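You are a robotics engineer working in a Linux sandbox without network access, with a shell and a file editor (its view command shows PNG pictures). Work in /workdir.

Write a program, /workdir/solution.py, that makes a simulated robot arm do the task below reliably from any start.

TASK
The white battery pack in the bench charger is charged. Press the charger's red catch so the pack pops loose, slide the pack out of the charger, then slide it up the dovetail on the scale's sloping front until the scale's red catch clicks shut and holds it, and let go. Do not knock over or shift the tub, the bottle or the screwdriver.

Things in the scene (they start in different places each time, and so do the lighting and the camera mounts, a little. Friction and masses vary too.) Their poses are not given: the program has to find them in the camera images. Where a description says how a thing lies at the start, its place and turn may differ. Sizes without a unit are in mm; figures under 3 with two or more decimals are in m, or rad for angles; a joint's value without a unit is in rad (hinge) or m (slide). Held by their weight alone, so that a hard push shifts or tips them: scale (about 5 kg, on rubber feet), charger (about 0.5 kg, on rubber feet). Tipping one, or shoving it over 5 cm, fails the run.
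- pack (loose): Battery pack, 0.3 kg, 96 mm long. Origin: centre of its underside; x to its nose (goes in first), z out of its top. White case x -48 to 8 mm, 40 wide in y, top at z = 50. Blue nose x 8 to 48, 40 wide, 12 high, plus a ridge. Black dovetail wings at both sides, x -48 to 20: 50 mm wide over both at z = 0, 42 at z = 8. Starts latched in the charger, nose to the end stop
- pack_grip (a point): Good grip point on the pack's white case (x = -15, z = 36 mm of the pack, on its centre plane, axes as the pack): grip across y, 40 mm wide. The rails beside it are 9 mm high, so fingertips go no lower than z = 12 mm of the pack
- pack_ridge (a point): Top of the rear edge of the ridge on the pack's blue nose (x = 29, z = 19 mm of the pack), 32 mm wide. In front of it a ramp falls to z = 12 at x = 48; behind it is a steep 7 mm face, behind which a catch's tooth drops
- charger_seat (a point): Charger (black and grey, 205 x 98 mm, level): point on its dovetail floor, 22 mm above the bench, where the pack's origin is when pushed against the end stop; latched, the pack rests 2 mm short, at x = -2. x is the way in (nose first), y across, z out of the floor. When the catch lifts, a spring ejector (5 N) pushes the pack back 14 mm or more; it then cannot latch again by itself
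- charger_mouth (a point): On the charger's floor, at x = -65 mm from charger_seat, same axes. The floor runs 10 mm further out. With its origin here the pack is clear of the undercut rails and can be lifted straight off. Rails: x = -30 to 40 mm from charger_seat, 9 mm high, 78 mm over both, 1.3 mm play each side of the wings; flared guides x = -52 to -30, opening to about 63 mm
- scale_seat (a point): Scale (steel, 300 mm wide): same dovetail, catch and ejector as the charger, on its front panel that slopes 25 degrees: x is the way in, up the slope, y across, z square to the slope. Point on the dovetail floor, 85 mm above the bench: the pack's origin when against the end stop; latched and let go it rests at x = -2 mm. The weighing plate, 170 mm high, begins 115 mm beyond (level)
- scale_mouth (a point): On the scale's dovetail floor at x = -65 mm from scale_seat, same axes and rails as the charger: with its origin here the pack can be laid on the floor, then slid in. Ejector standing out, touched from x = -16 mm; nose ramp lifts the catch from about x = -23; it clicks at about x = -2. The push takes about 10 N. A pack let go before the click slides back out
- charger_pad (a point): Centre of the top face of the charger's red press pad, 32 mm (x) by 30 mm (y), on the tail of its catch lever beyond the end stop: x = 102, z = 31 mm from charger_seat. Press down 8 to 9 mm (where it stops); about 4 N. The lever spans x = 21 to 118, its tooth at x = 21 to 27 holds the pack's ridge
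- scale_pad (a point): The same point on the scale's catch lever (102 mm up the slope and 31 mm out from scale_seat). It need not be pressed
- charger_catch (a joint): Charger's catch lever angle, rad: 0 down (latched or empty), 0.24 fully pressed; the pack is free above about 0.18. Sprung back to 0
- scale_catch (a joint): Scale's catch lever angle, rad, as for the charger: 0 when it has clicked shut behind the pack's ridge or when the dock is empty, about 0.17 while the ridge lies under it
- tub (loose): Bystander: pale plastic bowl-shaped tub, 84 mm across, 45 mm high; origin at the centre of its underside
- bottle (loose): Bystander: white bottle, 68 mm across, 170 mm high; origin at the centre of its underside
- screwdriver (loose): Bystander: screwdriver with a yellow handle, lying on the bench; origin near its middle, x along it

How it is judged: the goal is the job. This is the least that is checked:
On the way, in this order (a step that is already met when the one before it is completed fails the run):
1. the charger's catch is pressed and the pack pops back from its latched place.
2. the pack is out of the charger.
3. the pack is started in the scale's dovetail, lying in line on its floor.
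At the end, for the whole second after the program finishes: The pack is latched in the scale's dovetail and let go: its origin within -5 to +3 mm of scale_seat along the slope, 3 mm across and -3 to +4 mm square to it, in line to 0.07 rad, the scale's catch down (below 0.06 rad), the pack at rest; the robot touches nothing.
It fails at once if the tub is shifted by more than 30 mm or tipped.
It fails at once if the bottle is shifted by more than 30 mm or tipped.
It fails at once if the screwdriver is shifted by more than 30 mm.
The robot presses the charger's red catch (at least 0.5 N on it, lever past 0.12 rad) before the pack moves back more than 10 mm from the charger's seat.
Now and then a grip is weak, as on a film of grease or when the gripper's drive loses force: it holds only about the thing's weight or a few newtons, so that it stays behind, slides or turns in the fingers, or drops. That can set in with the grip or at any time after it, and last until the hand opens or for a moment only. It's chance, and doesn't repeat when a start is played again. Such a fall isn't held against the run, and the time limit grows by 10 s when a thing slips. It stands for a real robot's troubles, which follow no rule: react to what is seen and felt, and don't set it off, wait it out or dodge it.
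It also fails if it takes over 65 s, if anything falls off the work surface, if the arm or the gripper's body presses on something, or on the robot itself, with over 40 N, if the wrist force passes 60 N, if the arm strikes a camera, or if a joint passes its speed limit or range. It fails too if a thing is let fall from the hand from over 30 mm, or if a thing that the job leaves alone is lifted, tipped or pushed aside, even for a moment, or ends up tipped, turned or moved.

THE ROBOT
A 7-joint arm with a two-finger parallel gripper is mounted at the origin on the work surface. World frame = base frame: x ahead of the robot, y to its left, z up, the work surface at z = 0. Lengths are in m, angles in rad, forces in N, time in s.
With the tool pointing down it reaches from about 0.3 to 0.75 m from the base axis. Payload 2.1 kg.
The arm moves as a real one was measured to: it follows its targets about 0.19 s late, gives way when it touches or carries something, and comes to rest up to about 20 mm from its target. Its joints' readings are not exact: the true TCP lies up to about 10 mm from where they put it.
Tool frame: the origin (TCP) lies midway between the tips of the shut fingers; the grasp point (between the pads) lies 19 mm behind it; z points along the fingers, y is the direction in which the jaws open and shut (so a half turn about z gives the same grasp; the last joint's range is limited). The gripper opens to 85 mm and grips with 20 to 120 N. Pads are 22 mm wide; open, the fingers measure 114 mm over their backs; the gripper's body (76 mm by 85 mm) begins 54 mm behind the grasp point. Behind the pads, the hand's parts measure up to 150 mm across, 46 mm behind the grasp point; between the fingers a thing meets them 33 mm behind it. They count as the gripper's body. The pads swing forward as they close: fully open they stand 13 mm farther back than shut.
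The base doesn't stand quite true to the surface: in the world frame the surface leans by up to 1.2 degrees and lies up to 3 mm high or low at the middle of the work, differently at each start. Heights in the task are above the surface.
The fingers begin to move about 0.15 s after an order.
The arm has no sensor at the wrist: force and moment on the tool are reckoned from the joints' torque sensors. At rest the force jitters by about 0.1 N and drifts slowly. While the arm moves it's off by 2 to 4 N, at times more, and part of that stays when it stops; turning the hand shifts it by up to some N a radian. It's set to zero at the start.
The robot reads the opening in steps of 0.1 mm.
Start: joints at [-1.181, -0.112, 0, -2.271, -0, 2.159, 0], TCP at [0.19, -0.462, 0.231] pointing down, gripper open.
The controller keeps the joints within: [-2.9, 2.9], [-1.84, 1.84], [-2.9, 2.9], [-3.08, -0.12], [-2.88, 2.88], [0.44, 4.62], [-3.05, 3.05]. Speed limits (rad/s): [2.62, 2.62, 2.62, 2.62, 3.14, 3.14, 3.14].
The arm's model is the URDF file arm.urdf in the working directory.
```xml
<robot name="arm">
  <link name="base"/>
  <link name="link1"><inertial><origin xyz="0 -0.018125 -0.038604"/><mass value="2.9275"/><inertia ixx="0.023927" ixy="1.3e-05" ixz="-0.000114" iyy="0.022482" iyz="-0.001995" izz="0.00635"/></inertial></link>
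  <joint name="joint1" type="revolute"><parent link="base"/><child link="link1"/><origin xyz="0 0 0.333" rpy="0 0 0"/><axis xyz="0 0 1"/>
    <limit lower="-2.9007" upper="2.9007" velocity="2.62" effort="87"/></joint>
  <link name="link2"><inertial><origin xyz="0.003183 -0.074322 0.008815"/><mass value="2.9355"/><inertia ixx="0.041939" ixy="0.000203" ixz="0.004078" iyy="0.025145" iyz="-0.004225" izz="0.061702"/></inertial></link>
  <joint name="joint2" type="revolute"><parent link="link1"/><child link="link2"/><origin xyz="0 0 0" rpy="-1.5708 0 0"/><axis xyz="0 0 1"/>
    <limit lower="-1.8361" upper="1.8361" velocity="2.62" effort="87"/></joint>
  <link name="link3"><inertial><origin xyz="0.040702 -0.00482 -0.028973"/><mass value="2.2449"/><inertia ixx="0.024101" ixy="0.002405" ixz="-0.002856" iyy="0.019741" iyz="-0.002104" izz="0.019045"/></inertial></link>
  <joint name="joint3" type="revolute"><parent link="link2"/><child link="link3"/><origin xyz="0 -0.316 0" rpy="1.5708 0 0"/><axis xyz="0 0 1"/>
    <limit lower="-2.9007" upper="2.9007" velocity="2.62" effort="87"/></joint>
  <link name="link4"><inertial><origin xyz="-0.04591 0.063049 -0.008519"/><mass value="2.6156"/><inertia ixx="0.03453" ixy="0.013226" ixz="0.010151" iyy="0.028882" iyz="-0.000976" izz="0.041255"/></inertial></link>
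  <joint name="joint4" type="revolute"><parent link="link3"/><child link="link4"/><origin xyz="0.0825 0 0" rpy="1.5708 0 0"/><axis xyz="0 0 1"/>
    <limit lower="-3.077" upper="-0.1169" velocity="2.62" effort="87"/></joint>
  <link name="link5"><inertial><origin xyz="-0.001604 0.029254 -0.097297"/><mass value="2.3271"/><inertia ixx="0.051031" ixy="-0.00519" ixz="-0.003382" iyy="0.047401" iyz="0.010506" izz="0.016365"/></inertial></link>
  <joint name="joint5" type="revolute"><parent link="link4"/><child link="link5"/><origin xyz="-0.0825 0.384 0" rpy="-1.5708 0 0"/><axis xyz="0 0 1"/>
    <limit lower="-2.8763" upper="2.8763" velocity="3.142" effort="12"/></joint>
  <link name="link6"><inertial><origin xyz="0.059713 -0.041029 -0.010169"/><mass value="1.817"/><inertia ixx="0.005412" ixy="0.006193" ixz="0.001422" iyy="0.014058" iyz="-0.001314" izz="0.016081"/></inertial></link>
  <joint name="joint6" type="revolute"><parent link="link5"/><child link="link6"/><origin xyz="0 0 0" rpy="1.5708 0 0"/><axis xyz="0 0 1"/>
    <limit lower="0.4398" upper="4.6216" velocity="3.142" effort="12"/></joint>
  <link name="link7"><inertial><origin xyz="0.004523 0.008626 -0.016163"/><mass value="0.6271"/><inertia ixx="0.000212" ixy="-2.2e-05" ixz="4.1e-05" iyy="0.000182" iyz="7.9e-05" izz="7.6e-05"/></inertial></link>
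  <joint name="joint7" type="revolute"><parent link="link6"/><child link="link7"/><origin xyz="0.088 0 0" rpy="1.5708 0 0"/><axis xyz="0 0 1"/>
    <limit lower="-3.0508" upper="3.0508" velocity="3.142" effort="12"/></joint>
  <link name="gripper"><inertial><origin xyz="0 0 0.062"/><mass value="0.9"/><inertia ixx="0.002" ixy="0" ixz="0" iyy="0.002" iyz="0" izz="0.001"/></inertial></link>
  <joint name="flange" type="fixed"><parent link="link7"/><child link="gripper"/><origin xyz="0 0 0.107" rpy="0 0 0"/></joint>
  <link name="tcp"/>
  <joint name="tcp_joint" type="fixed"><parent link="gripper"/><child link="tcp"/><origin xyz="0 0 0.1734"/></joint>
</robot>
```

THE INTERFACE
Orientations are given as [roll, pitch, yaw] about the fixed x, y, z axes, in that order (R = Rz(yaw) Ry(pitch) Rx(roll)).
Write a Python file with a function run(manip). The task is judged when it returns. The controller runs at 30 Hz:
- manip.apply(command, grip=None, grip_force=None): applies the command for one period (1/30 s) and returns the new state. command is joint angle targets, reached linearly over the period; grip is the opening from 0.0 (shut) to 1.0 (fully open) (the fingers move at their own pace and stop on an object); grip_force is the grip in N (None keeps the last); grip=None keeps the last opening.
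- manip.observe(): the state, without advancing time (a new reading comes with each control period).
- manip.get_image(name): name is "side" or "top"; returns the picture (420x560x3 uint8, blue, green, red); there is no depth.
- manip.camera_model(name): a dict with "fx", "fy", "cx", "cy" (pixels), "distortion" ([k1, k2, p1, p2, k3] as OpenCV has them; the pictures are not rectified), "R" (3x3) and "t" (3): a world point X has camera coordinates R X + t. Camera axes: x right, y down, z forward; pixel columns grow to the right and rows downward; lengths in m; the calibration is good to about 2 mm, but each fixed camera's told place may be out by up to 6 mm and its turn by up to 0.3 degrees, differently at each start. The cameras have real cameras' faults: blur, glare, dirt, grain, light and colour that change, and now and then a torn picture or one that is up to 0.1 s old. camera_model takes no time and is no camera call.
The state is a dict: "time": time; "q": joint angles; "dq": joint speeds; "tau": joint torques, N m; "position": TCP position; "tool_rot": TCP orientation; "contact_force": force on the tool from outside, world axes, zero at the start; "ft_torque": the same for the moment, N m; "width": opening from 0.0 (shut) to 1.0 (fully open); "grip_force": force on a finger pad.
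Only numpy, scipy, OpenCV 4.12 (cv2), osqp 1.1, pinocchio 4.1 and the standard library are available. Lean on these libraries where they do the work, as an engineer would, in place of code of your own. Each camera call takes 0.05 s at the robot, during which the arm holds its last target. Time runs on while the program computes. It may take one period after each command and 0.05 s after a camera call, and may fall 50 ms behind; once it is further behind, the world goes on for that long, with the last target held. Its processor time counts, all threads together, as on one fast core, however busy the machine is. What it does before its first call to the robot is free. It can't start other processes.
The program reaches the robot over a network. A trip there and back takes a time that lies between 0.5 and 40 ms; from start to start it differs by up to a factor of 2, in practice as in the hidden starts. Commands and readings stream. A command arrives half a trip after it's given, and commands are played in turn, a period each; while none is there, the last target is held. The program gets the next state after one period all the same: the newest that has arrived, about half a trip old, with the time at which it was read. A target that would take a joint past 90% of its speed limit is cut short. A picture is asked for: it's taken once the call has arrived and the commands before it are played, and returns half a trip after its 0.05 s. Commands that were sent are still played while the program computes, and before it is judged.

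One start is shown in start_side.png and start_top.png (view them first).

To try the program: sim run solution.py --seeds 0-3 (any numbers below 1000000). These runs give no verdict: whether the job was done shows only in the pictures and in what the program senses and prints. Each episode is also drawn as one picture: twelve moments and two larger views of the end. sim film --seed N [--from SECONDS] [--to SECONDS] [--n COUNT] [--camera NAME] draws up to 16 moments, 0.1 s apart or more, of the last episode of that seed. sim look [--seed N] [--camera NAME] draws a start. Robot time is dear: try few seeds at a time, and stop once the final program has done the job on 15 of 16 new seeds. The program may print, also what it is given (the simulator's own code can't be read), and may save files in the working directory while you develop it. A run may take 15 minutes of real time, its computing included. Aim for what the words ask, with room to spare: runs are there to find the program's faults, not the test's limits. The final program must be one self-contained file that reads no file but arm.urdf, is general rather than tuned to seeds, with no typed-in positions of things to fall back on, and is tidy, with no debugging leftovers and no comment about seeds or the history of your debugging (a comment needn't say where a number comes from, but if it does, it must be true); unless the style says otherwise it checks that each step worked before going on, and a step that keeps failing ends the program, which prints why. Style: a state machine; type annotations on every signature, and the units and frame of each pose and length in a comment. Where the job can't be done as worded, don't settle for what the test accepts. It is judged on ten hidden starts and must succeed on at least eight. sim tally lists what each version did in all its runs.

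```bash
cd /workdir; ls -la; sim --help; nproc; python3 -V
```

View /workdir/start_side.png

View /workdir/start_top.png

```text
total 540
drwxr-xr-x  3 agent agent   4096 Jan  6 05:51 .
drwxr-xr-x 23 root  root    4096 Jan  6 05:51 ..
-rw-r--r--  1 agent agent   3548 Jan  1  1970 arm.urdf
drwxr-xr-x  2 agent agent   4096 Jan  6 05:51 pics
-rw-r--r--  1 agent agent 256663 Jan  1  1970 start_side.png
-rw-r--r--  1 agent agent 278369 Jan  1  1970 start_top.png
usage: sim [-h] {run,look,film,tally} ...

positional arguments:
  {run,look,film,tally}

options:
  -h, --help            show this help message and exit
4
Python 3.13.15
```

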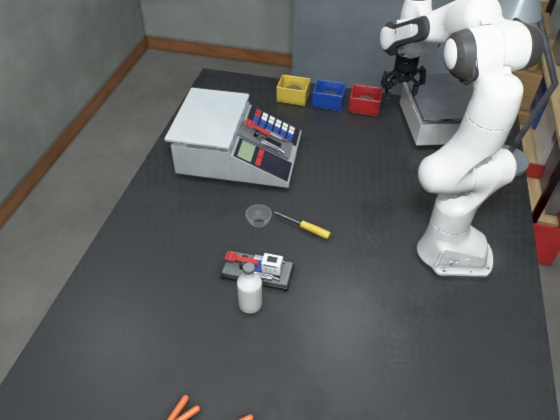

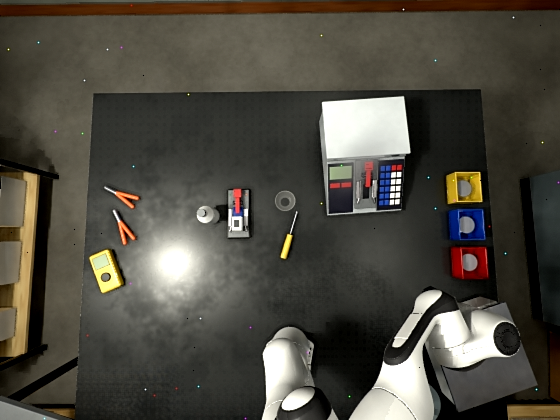

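```bash
cd /workdir; ls pics; for c in run look film tally; do sim $c --help; done; sim tally; python3 -c "import matplotlib; print('mpl')"; pip list 2>/dev/null
```

```bash
cd /workdir; python3 -c "
import cv2,numpy as np
a=cv2.imread('start_side.png');b=cv2.imread('start_top.png')
cv2.imwrite('z1.png',cv2.resize(a[80:330,150:350],None,fx=5,fy=5,interpolation=cv2.INTER_CUBIC))
cv2.imwrite('z2.png',cv2.resize(b[85:275,185:425],None,fx=6,fy=6,interpolation=cv2.INTER_CUBIC))"
```

View /workdir/z1.png

View /workdir/z2.png

```text
usage: sim run [-h] [--seeds SEEDS] [--film] program

positional arguments:
  program

options:
  -h, --help     show this help message and exit
  --seeds SEEDS
  --film
usage: sim look [-h] [--seed SEED] [--camera CAMERA]

options:
  -h, --help       show this help message and exit
  --seed SEED
  --camera CAMERA
usage: sim film [-h] [--seed SEED] [--from START] [--to STOP] [--n N]
                [--camera CAMERA]

options:
  -h, --help       show this help message and exit
  --seed SEED
  --from START
  --to STOP
  --n N
  --camera CAMERA
usage: sim tally [-h] [program]

positional arguments:
  program

options:
  -h, --help  show this help message and exit
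no runs yet
Traceback (most recent call last):
  File "<string>", line 1, in <module>
    import matplotlib; print('mpl')
    ^^^^^^^^^^^^^^^^^
ModuleNotFoundError: No module named 'matplotlib'
```

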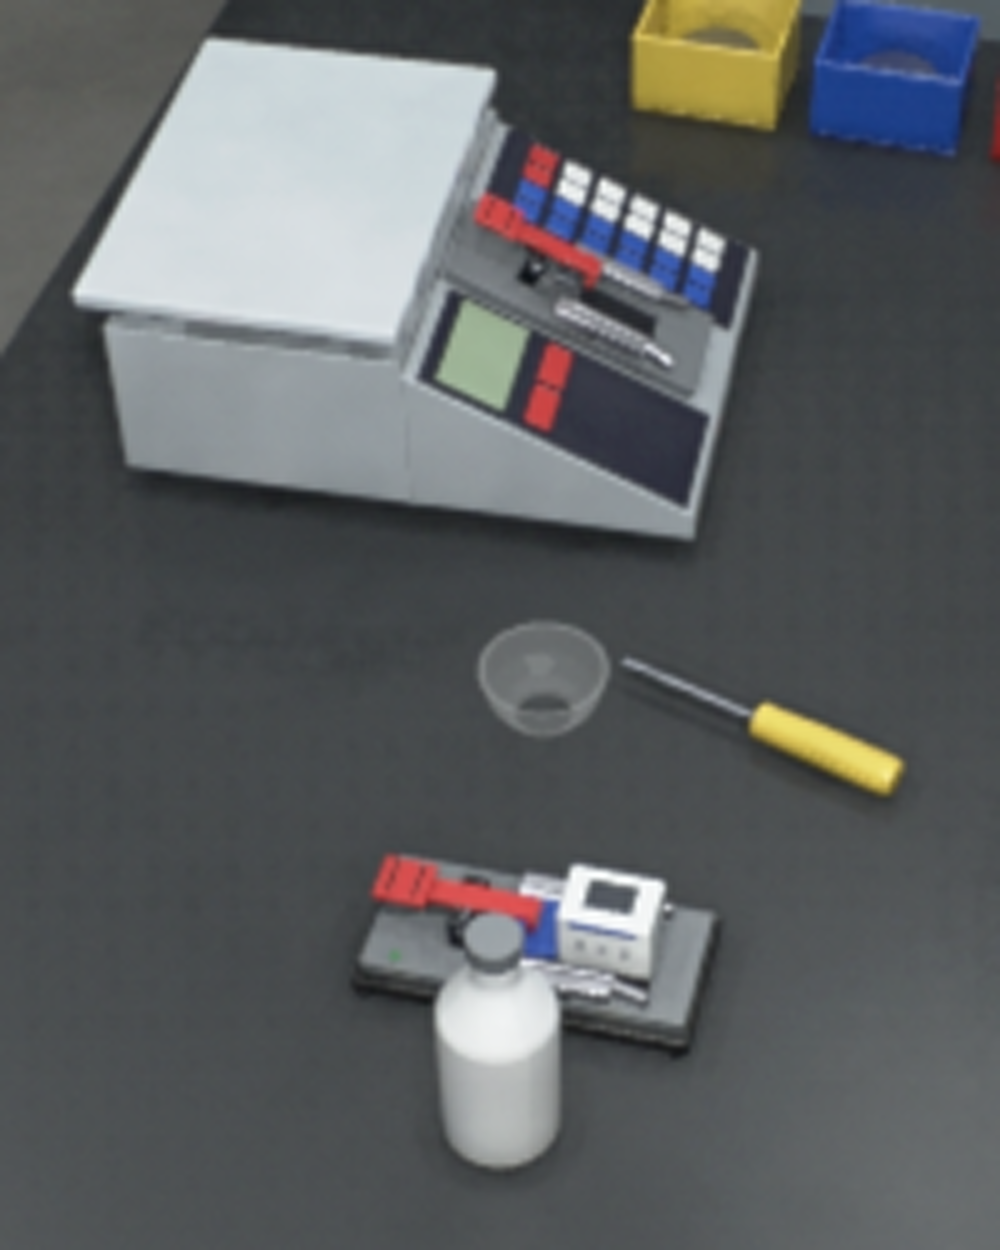

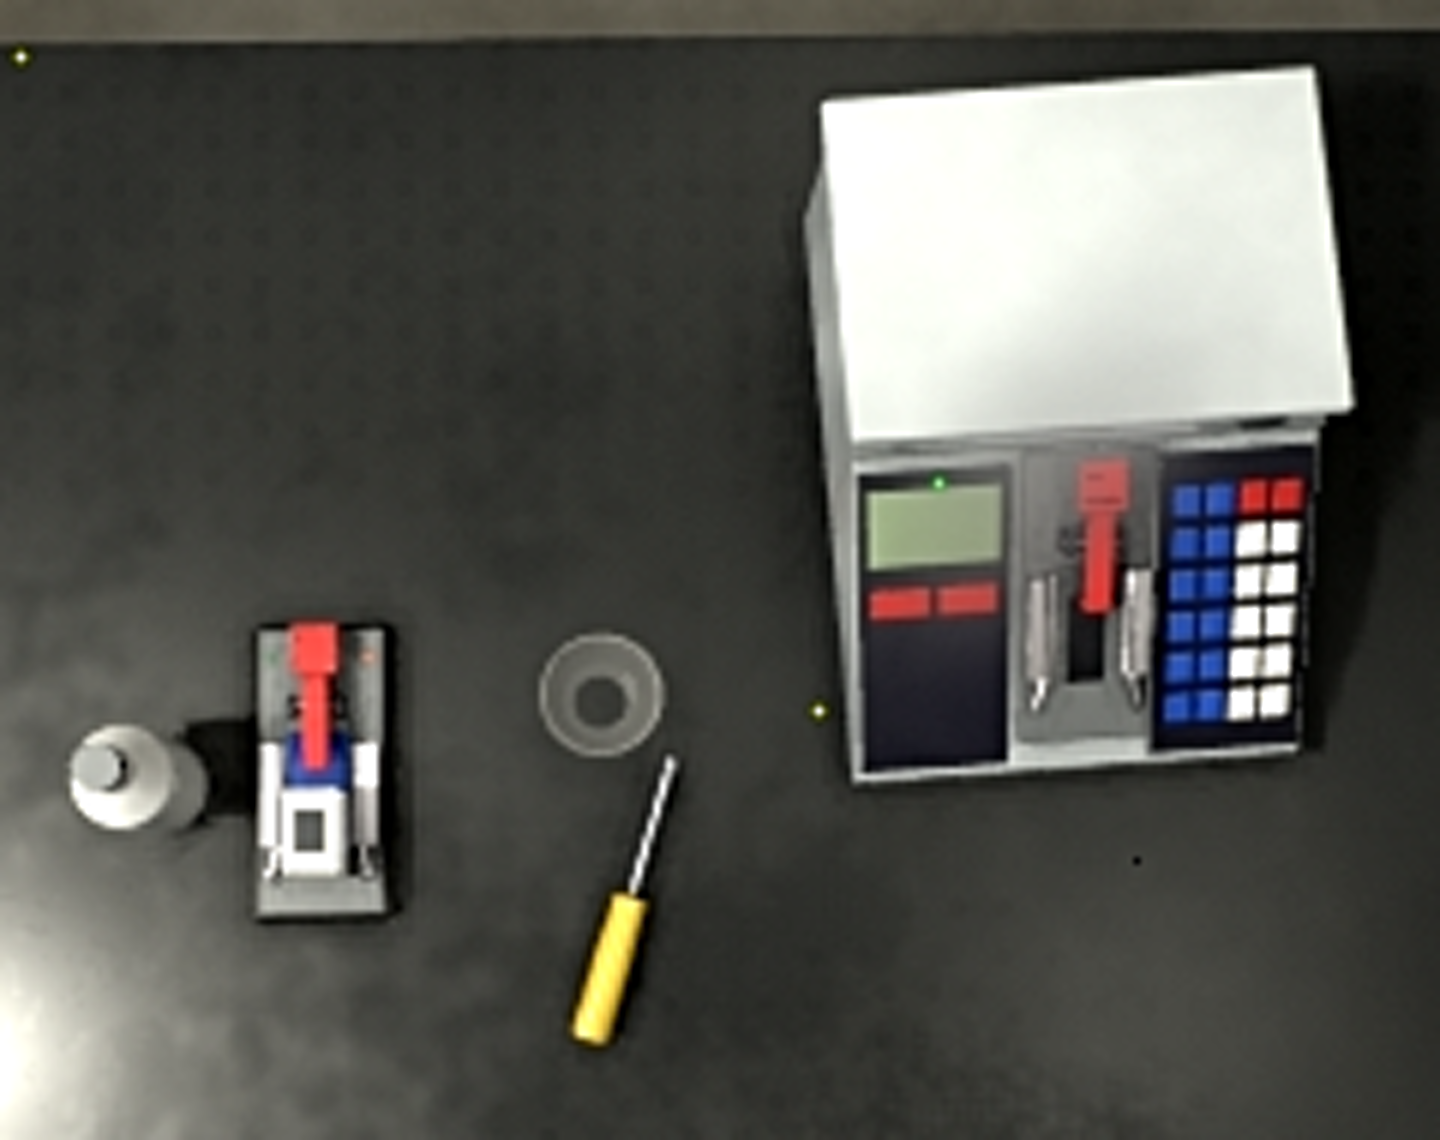

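```bash
cd /workdir; mkdir -p data; cat > cap.py <<'E'
import numpy as np, pickle, time, os
def run(manip):
    d={}
    for n in ('side','top'):
        d[n+'_m']=manip.camera_model(n)
        d[n]=[]
    s=manip.observe(); d['s']=s
    for i in range(5):
        for n in ('side','top'):
            d[n].append(manip.get_image(n))
    k=len(os.listdir('data'))
    pickle.dump(d,open('data/c%.3f.pkl'%time.time(),'wb'))
    print(s, manip.observe()['time']); print(d['side_m'],d['top_m'])
E
time sim run cap.py --seeds 0-0; ls data pics; time sim look --seed 1; ls pics
```

```text
seed 0: ran (1.95 s)
  peaks (forces smoothed over 0.04 s; joint_speed as a share of its limit): {'wrist_N': 0.05, 'joint_speed': 0.0}
  printed:
    {'time': 0.0, 'q': array([-1.18100210e+00, -1.09031430e-01,  3.98777913e-06, -2.27667317e+00,
           -1.46651587e-08,  2.15891942e+00,  3.74054725e-06]), 'dq': array([-0.0038805 , -0.00186538, -0.00316231, -0.00027951,  0.00191644,
            0.00625103,  0.00095199]), 'tau': array([ -0.12923665, -27.53061342,  -0.21449465,  23.95412024,
             0.65708476,   2.73155665,   0.06420878]), 'position': array([ 0.18891958, -0.45986095,  0.22735892]), 'tool_rot': array([ 3.14159217,  0.00872232, -1.18100187]), 'contact_force': array([0., 0., 0.]), 'ft_torque': array([-0.00295682, -0.00191258, -0.00444753]), 'grip_force': 0.0, 'width': 1.000304449648712} 0.6417
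    {'fx': 532.7233333333334, 'fy': 532.2683333333334, 'cx': 273.2816666666667, 'cy': 204.41333333333333, 'distortion': array([0., 0., 0., 0., 0.]), 'R': array([[-0.96753211, -0.25243655,  0.01254625],
           [-0.18839315,  0.68719741, -0.70161794],
           [ 0.16849227, -0.68120151, -0.71244288]]), 't': array([0.52945184, 0.15830159, 1.60614566])} {'fx': 303.6075, 'fy': 303.6075, 'cx': 281.7341666666667, 'cy': 205.93, 'distortion': array([0., 0., 0., 0., 0.]), 'R': array([[-0.00734151, -0.99993172, -0.00909151],
           [-0.99384789,  0.008301  , -0.11044214],
           [ 0.11051007,  0.00822477, -0.99384097]]), 't': array([0.03529843, 0.55050041, 1.19688675])}
1 run
data:
c1799214726.854.pkl

pics:
picture: /workdir/pics/look_1.png
look_1.png

real	0m6.259s
user	0m0.035s
sys	0m0.004s

real	0m2.295s
user	0m0.032s
sys	0m0.004s
```

```bash
cd /workdir; sim run cap.py --seeds 1-15 | grep -v "^  " ; ls data pics; python3 -c "
import cv2,numpy as np,pickle,glob
D=[pickle.load(open(f,'rb')) for f in sorted(glob.glob('data/c*.pkl'))]
for n,sl in (('top',np.s_[60:300,130:450]),('side',np.s_[50:370,100:420])):
  im=[cv2.resize(d[n][0][sl],None,fx=1.5,fy=1.5,interpolation=cv2.INTER_CUBIC) for d in D]
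  cv2.imwrite(n+'_all.png',np.vstack([np.hstack(im[i:i+4]) for i in range(0,16,4)]))
for d in D:
  print([ (np.round(-d[n]['R'].T@d[n]['t'],3),round(d[n]['fx']),d[n]['distortion'].any()) for n in ('top_m','side_m')])
"
```

View /workdir/top_all.png

View /workdir/side_all.png

View /workdir/pics/look_1.png

```text
seed 1: ran (1.95 s)
seed 2: ran (1.97 s)
seed 3: ran (1.93 s)
seed 4: ran (1.97 s)
seed 5: ran (2.01 s)
seed 6: ran (1.97 s)
seed 7: ran (1.97 s)
seed 8: ran (2.04 s)
seed 9: ran (1.99 s)
seed 10: ran (2.02 s)
seed 11: ran (1.99 s)
seed 12: ran (1.97 s)
seed 13: ran (2.05 s)
seed 14: ran (2.06 s)
seed 15: ran (1.95 s)
15 run
data:
c1799214726.854.pkl
c1799214743.142.pkl
c1799214743.805.pkl
c1799214744.210.pkl
c1799214744.395.pkl
c1799214751.097.pkl
c1799214751.357.pkl
c1799214752.385.pkl
c1799214752.903.pkl
c1799214758.637.pkl
c1799214758.668.pkl
c1799214759.701.pkl
c1799214759.702.pkl
c1799214764.850.pkl
c1799214765.304.pkl
c1799214765.614.pkl

pics:
look_1.png
[(array([0.415, 0.021, 1.251]), 304, np.False_), (array([0.271, 1.119, 1.249]), 533, np.False_)]
[(array([0.418, 0.047, 1.271]), 304, np.False_), (array([0.291, 1.149, 1.251]), 533, np.False_)]
[(array([0.396, 0.038, 1.271]), 304, np.False_), (array([0.226, 1.15 , 1.233]), 533, np.False_)]
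[(array([0.413, 0.037, 1.277]), 304, np.False_), (array([0.301, 1.124, 1.265]), 533, np.False_)]
[(array([0.404, 0.045, 1.274]), 304, np.False_), (array([0.262, 1.133, 1.284]), 533, np.False_)]
[(array([0.408, 0.036, 1.259]), 304, np.False_), (array([0.254, 1.122, 1.272]), 533, np.False_)]
[(array([0.452, 0.027, 1.266]), 304, np.False_), (array([0.289, 1.129, 1.257]), 533, np.False_)]
[(array([0.382, 0.016, 1.253]), 304, np.False_), (array([0.241, 1.108, 1.271]), 533, np.False_)]
[(array([0.438, 0.056, 1.265]), 304, np.False_), (array([0.294, 1.137, 1.272]), 533, np.False_)]
[(array([0.425, 0.054, 1.275]), 304, np.False_), (array([0.301, 1.158, 1.251]), 533, np.False_)]
[(array([0.451, 0.026, 1.282]), 304, np.False_), (array([0.306, 1.142, 1.286]), 533, np.False_)]
[(array([0.394, 0.046, 1.276]), 304, np.False_), (array([0.268, 1.139, 1.265]), 533, np.False_)]
[(array([0.4  , 0.064, 1.262]), 304, np.False_), (array([0.237, 1.164, 1.253]), 533, np.False_)]
[(array([0.446, 0.036, 1.277]), 304, np.False_), (array([0.272, 1.132, 1.274]), 533, np.False_)]
[(array([0.417, 0.054, 1.265]), 304, np.False_), (array([0.251, 1.139, 1.241]), 533, np.False_)]
[(array([0.4  , 0.03 , 1.271]), 304, np.False_), (array([0.261, 1.125, 1.277]), 533, np.False_)]
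```

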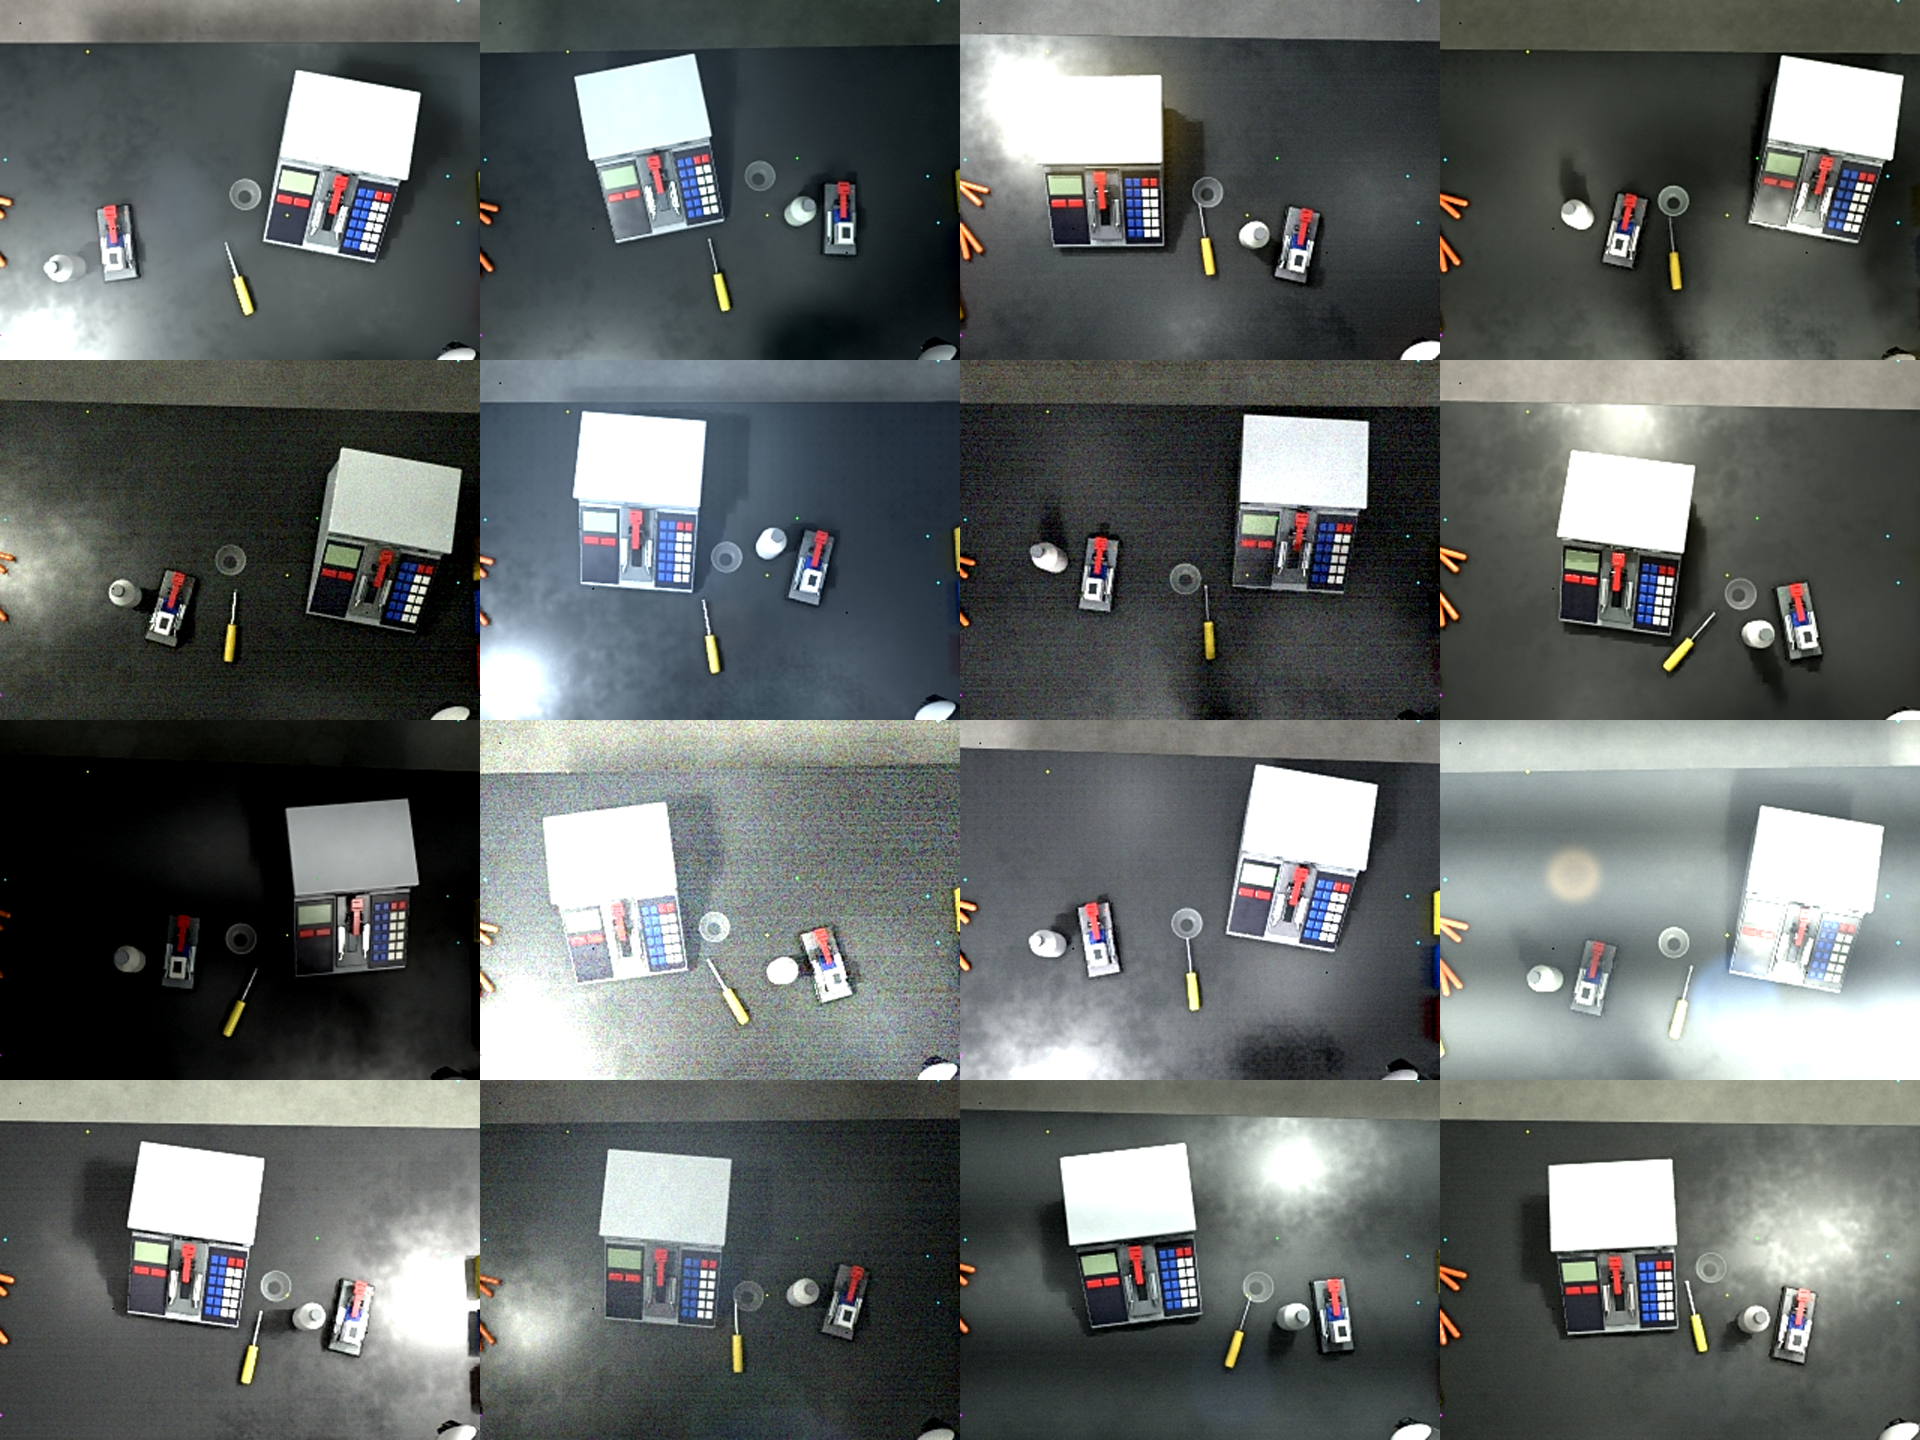

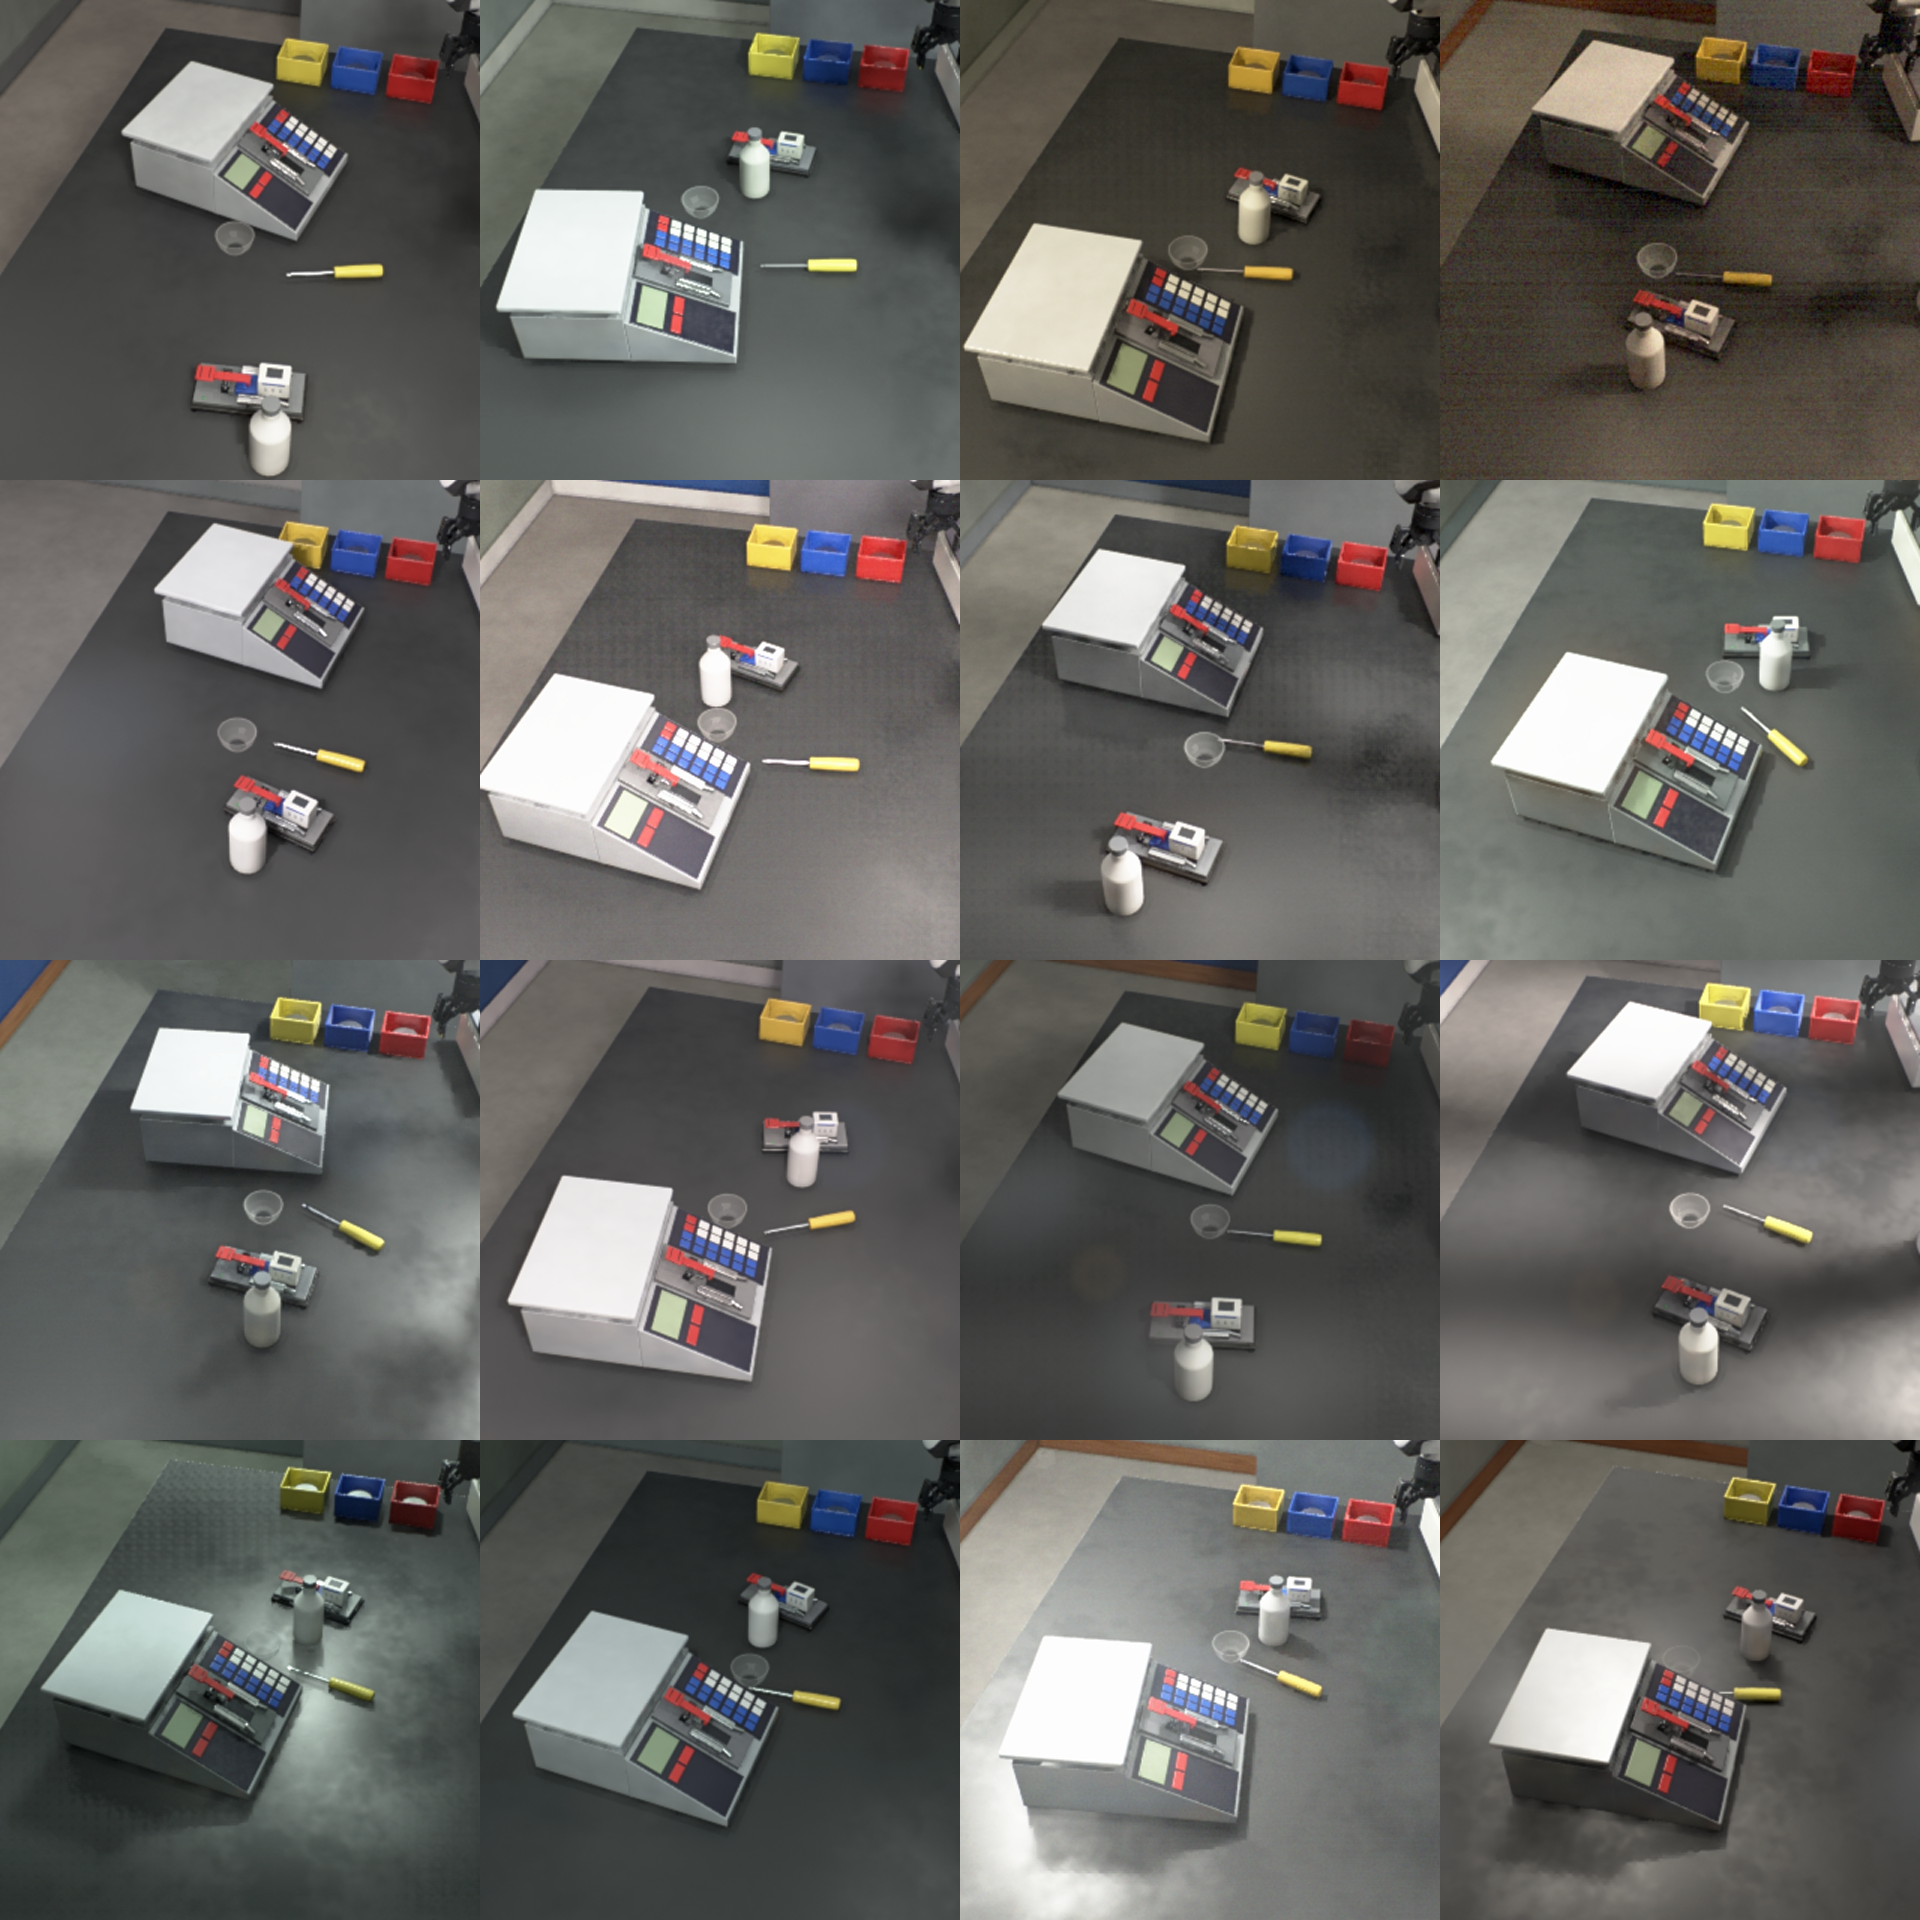

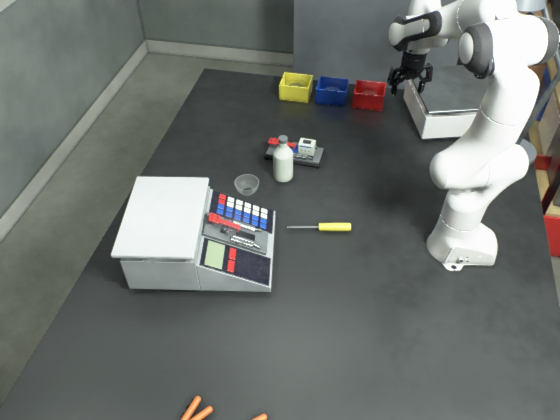

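```bash
cd /workdir; cat > dev.py <<'E'
import cv2,numpy as np,pickle,glob
from scipy.spatial.transform import Rotation as Rot
from scipy.optimize import minimize
D=[pickle.load(open(f,'rb')) for f in sorted(glob.glob('data/c*.pkl'))]
for d in D:
    for n in('top','side'): d[n+'_i']=np.median(np.array(d[n]),0).astype(np.float32)
def proj(m,P):
    c=P@m['R'].T+m['t']; return np.stack([m['fx']*c[...,0]/c[...,2]+m['cx'],m['fy']*c[...,1]/c[...,2]+m['cy']],-1)
def frame(x,y,z,yaw,pitch):
    return Rot.from_euler('xyz',[0,-pitch,yaw]).as_matrix(),np.array([x,y,z])
def rect(d,n,F,z,xr,yr,res):
    xs=np.arange(xr[1],xr[0],-res); ys=np.arange(yr[1],yr[0],-res)
    X,Y=np.meshgrid(xs,ys,indexing='ij'); P=np.stack([X,Y,0*X+z],-1)/1000@F[0].T+F[1]
    uv=proj(d[n+'_m'],P).astype(np.float32)
    return cv2.remap(d[n+'_i'],uv[...,0],uv[...,1],cv2.INTER_CUBIC)
def grid(im,xr,yr,res,step=20):
    im=np.clip(im,0,255).astype(np.uint8).copy()
    for x in range(int(np.ceil(xr[0]/step))*step,xr[1],step):
        r=int((xr[1]-x)/res); cv2.line(im,(0,r),(8,r),(0,255,255)); cv2.putText(im,str(x),(10,r+4),0,.4,(0,255,255))
        for y in range(int(np.ceil(yr[0]/step))*step,yr[1],step): cv2.circle(im,(int((yr[1]-y)/res),r),1,(0,255,255),-1)
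    for y in range(int(np.ceil(yr[0]/step))*step,yr[1],step):
        c=int((yr[1]-y)/res); cv2.putText(im,str(y),(c-12,12),0,.4,(0,255,255))
    return im
E
cat > a1.py <<'E'
from dev import *
# lever blobs
out=[]
for d in D:
    F=frame(0,0,0,0,0); row=[]
    r=rect(d,'top',F,53,(250,800),(-550,550),2)
    red=r[...,2]-np.maximum(r[...,0],r[...,1]); 
    m=(red>0.35*np.percentile(red,99.7)).astype(np.uint8)
    n,l,st,c=cv2.connectedComponentsWithStats(m)
    for i in range(1,n):
        if 42<st[i,3]<58 and st[i,2]<30 and abs(550-2*c[i,0])<450:
            p=np.argwhere(l==i)*-2.+[800,550]; v=np.linalg.eigh(np.cov(p.T))[1][:,1]; v*=np.sign(v[0])
            blue=(r[...,0]-r[...,2]); 
            cc=c[i].astype(int); b=blue[cc[1]-10:cc[1]+50,cc[0]+20:cc[0]+45].mean()-blue[cc[1]-10:cc[1]+50,cc[0]-45:cc[0]-20].mean()
            row.append((b,*p.mean(0),np.arctan2(v[1],v[0])))
    row.sort(); print(np.round(row,2).tolist()); out.append(row)
pickle.dump(out,open('blobs.pkl','wb'))
E
python3 a1.py
```

```text
[[-0.54, 548.53, 340.66, 0.15], [100.45, 617.95, -260.62, -0.31]]
[[-2.41, 600.03, -320.17, -0.07], [64.12, 678.11, 185.58, 0.21]]
[[1.62, 520.86, -253.64, -0.21], [64.41, 605.81, 297.5, 0.14]]
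[[2.41, 578.46, 160.29, -0.2], [65.28, 682.32, -369.39, -0.31]]
[[-0.43, 527.88, 171.75, -0.26]]
[[-5.92, 623.19, -265.77, -0.29], [70.51, 680.86, 226.53, -0.01]]
[[0.77, 621.56, 268.37, -0.09], [67.42, 691.67, -270.45, -0.16]]
[[0.12, 500.35, -285.6, 0.17], [82.09, 565.54, 191.78, -0.03]]
[[0.03, 566.76, 146.53, -0.08], [47.21, 620.96, -322.07, -0.05]]
[[-1.64, 540.53, -271.01, 0.23], [38.67, 613.51, 276.79, 0.13]]
[[2.72, 576.22, 286.27, 0.22], [102.3, 681.43, -267.74, -0.26]]
[[0.36, 496.68, 249.0, -0.21]]
[[-3.33, 564.53, -315.82, -0.28], [96.83, 648.4, 145.9, -0.08]]
[[-3.24, 589.66, -350.74, -0.31], [57.54, 639.02, 173.11, -0.04]]
[[-0.48, 545.82, -356.67, 0.1], [72.09, 617.55, 176.56, 0.19]]
[[82.24, 602.77, 200.19, 0.13]]
```

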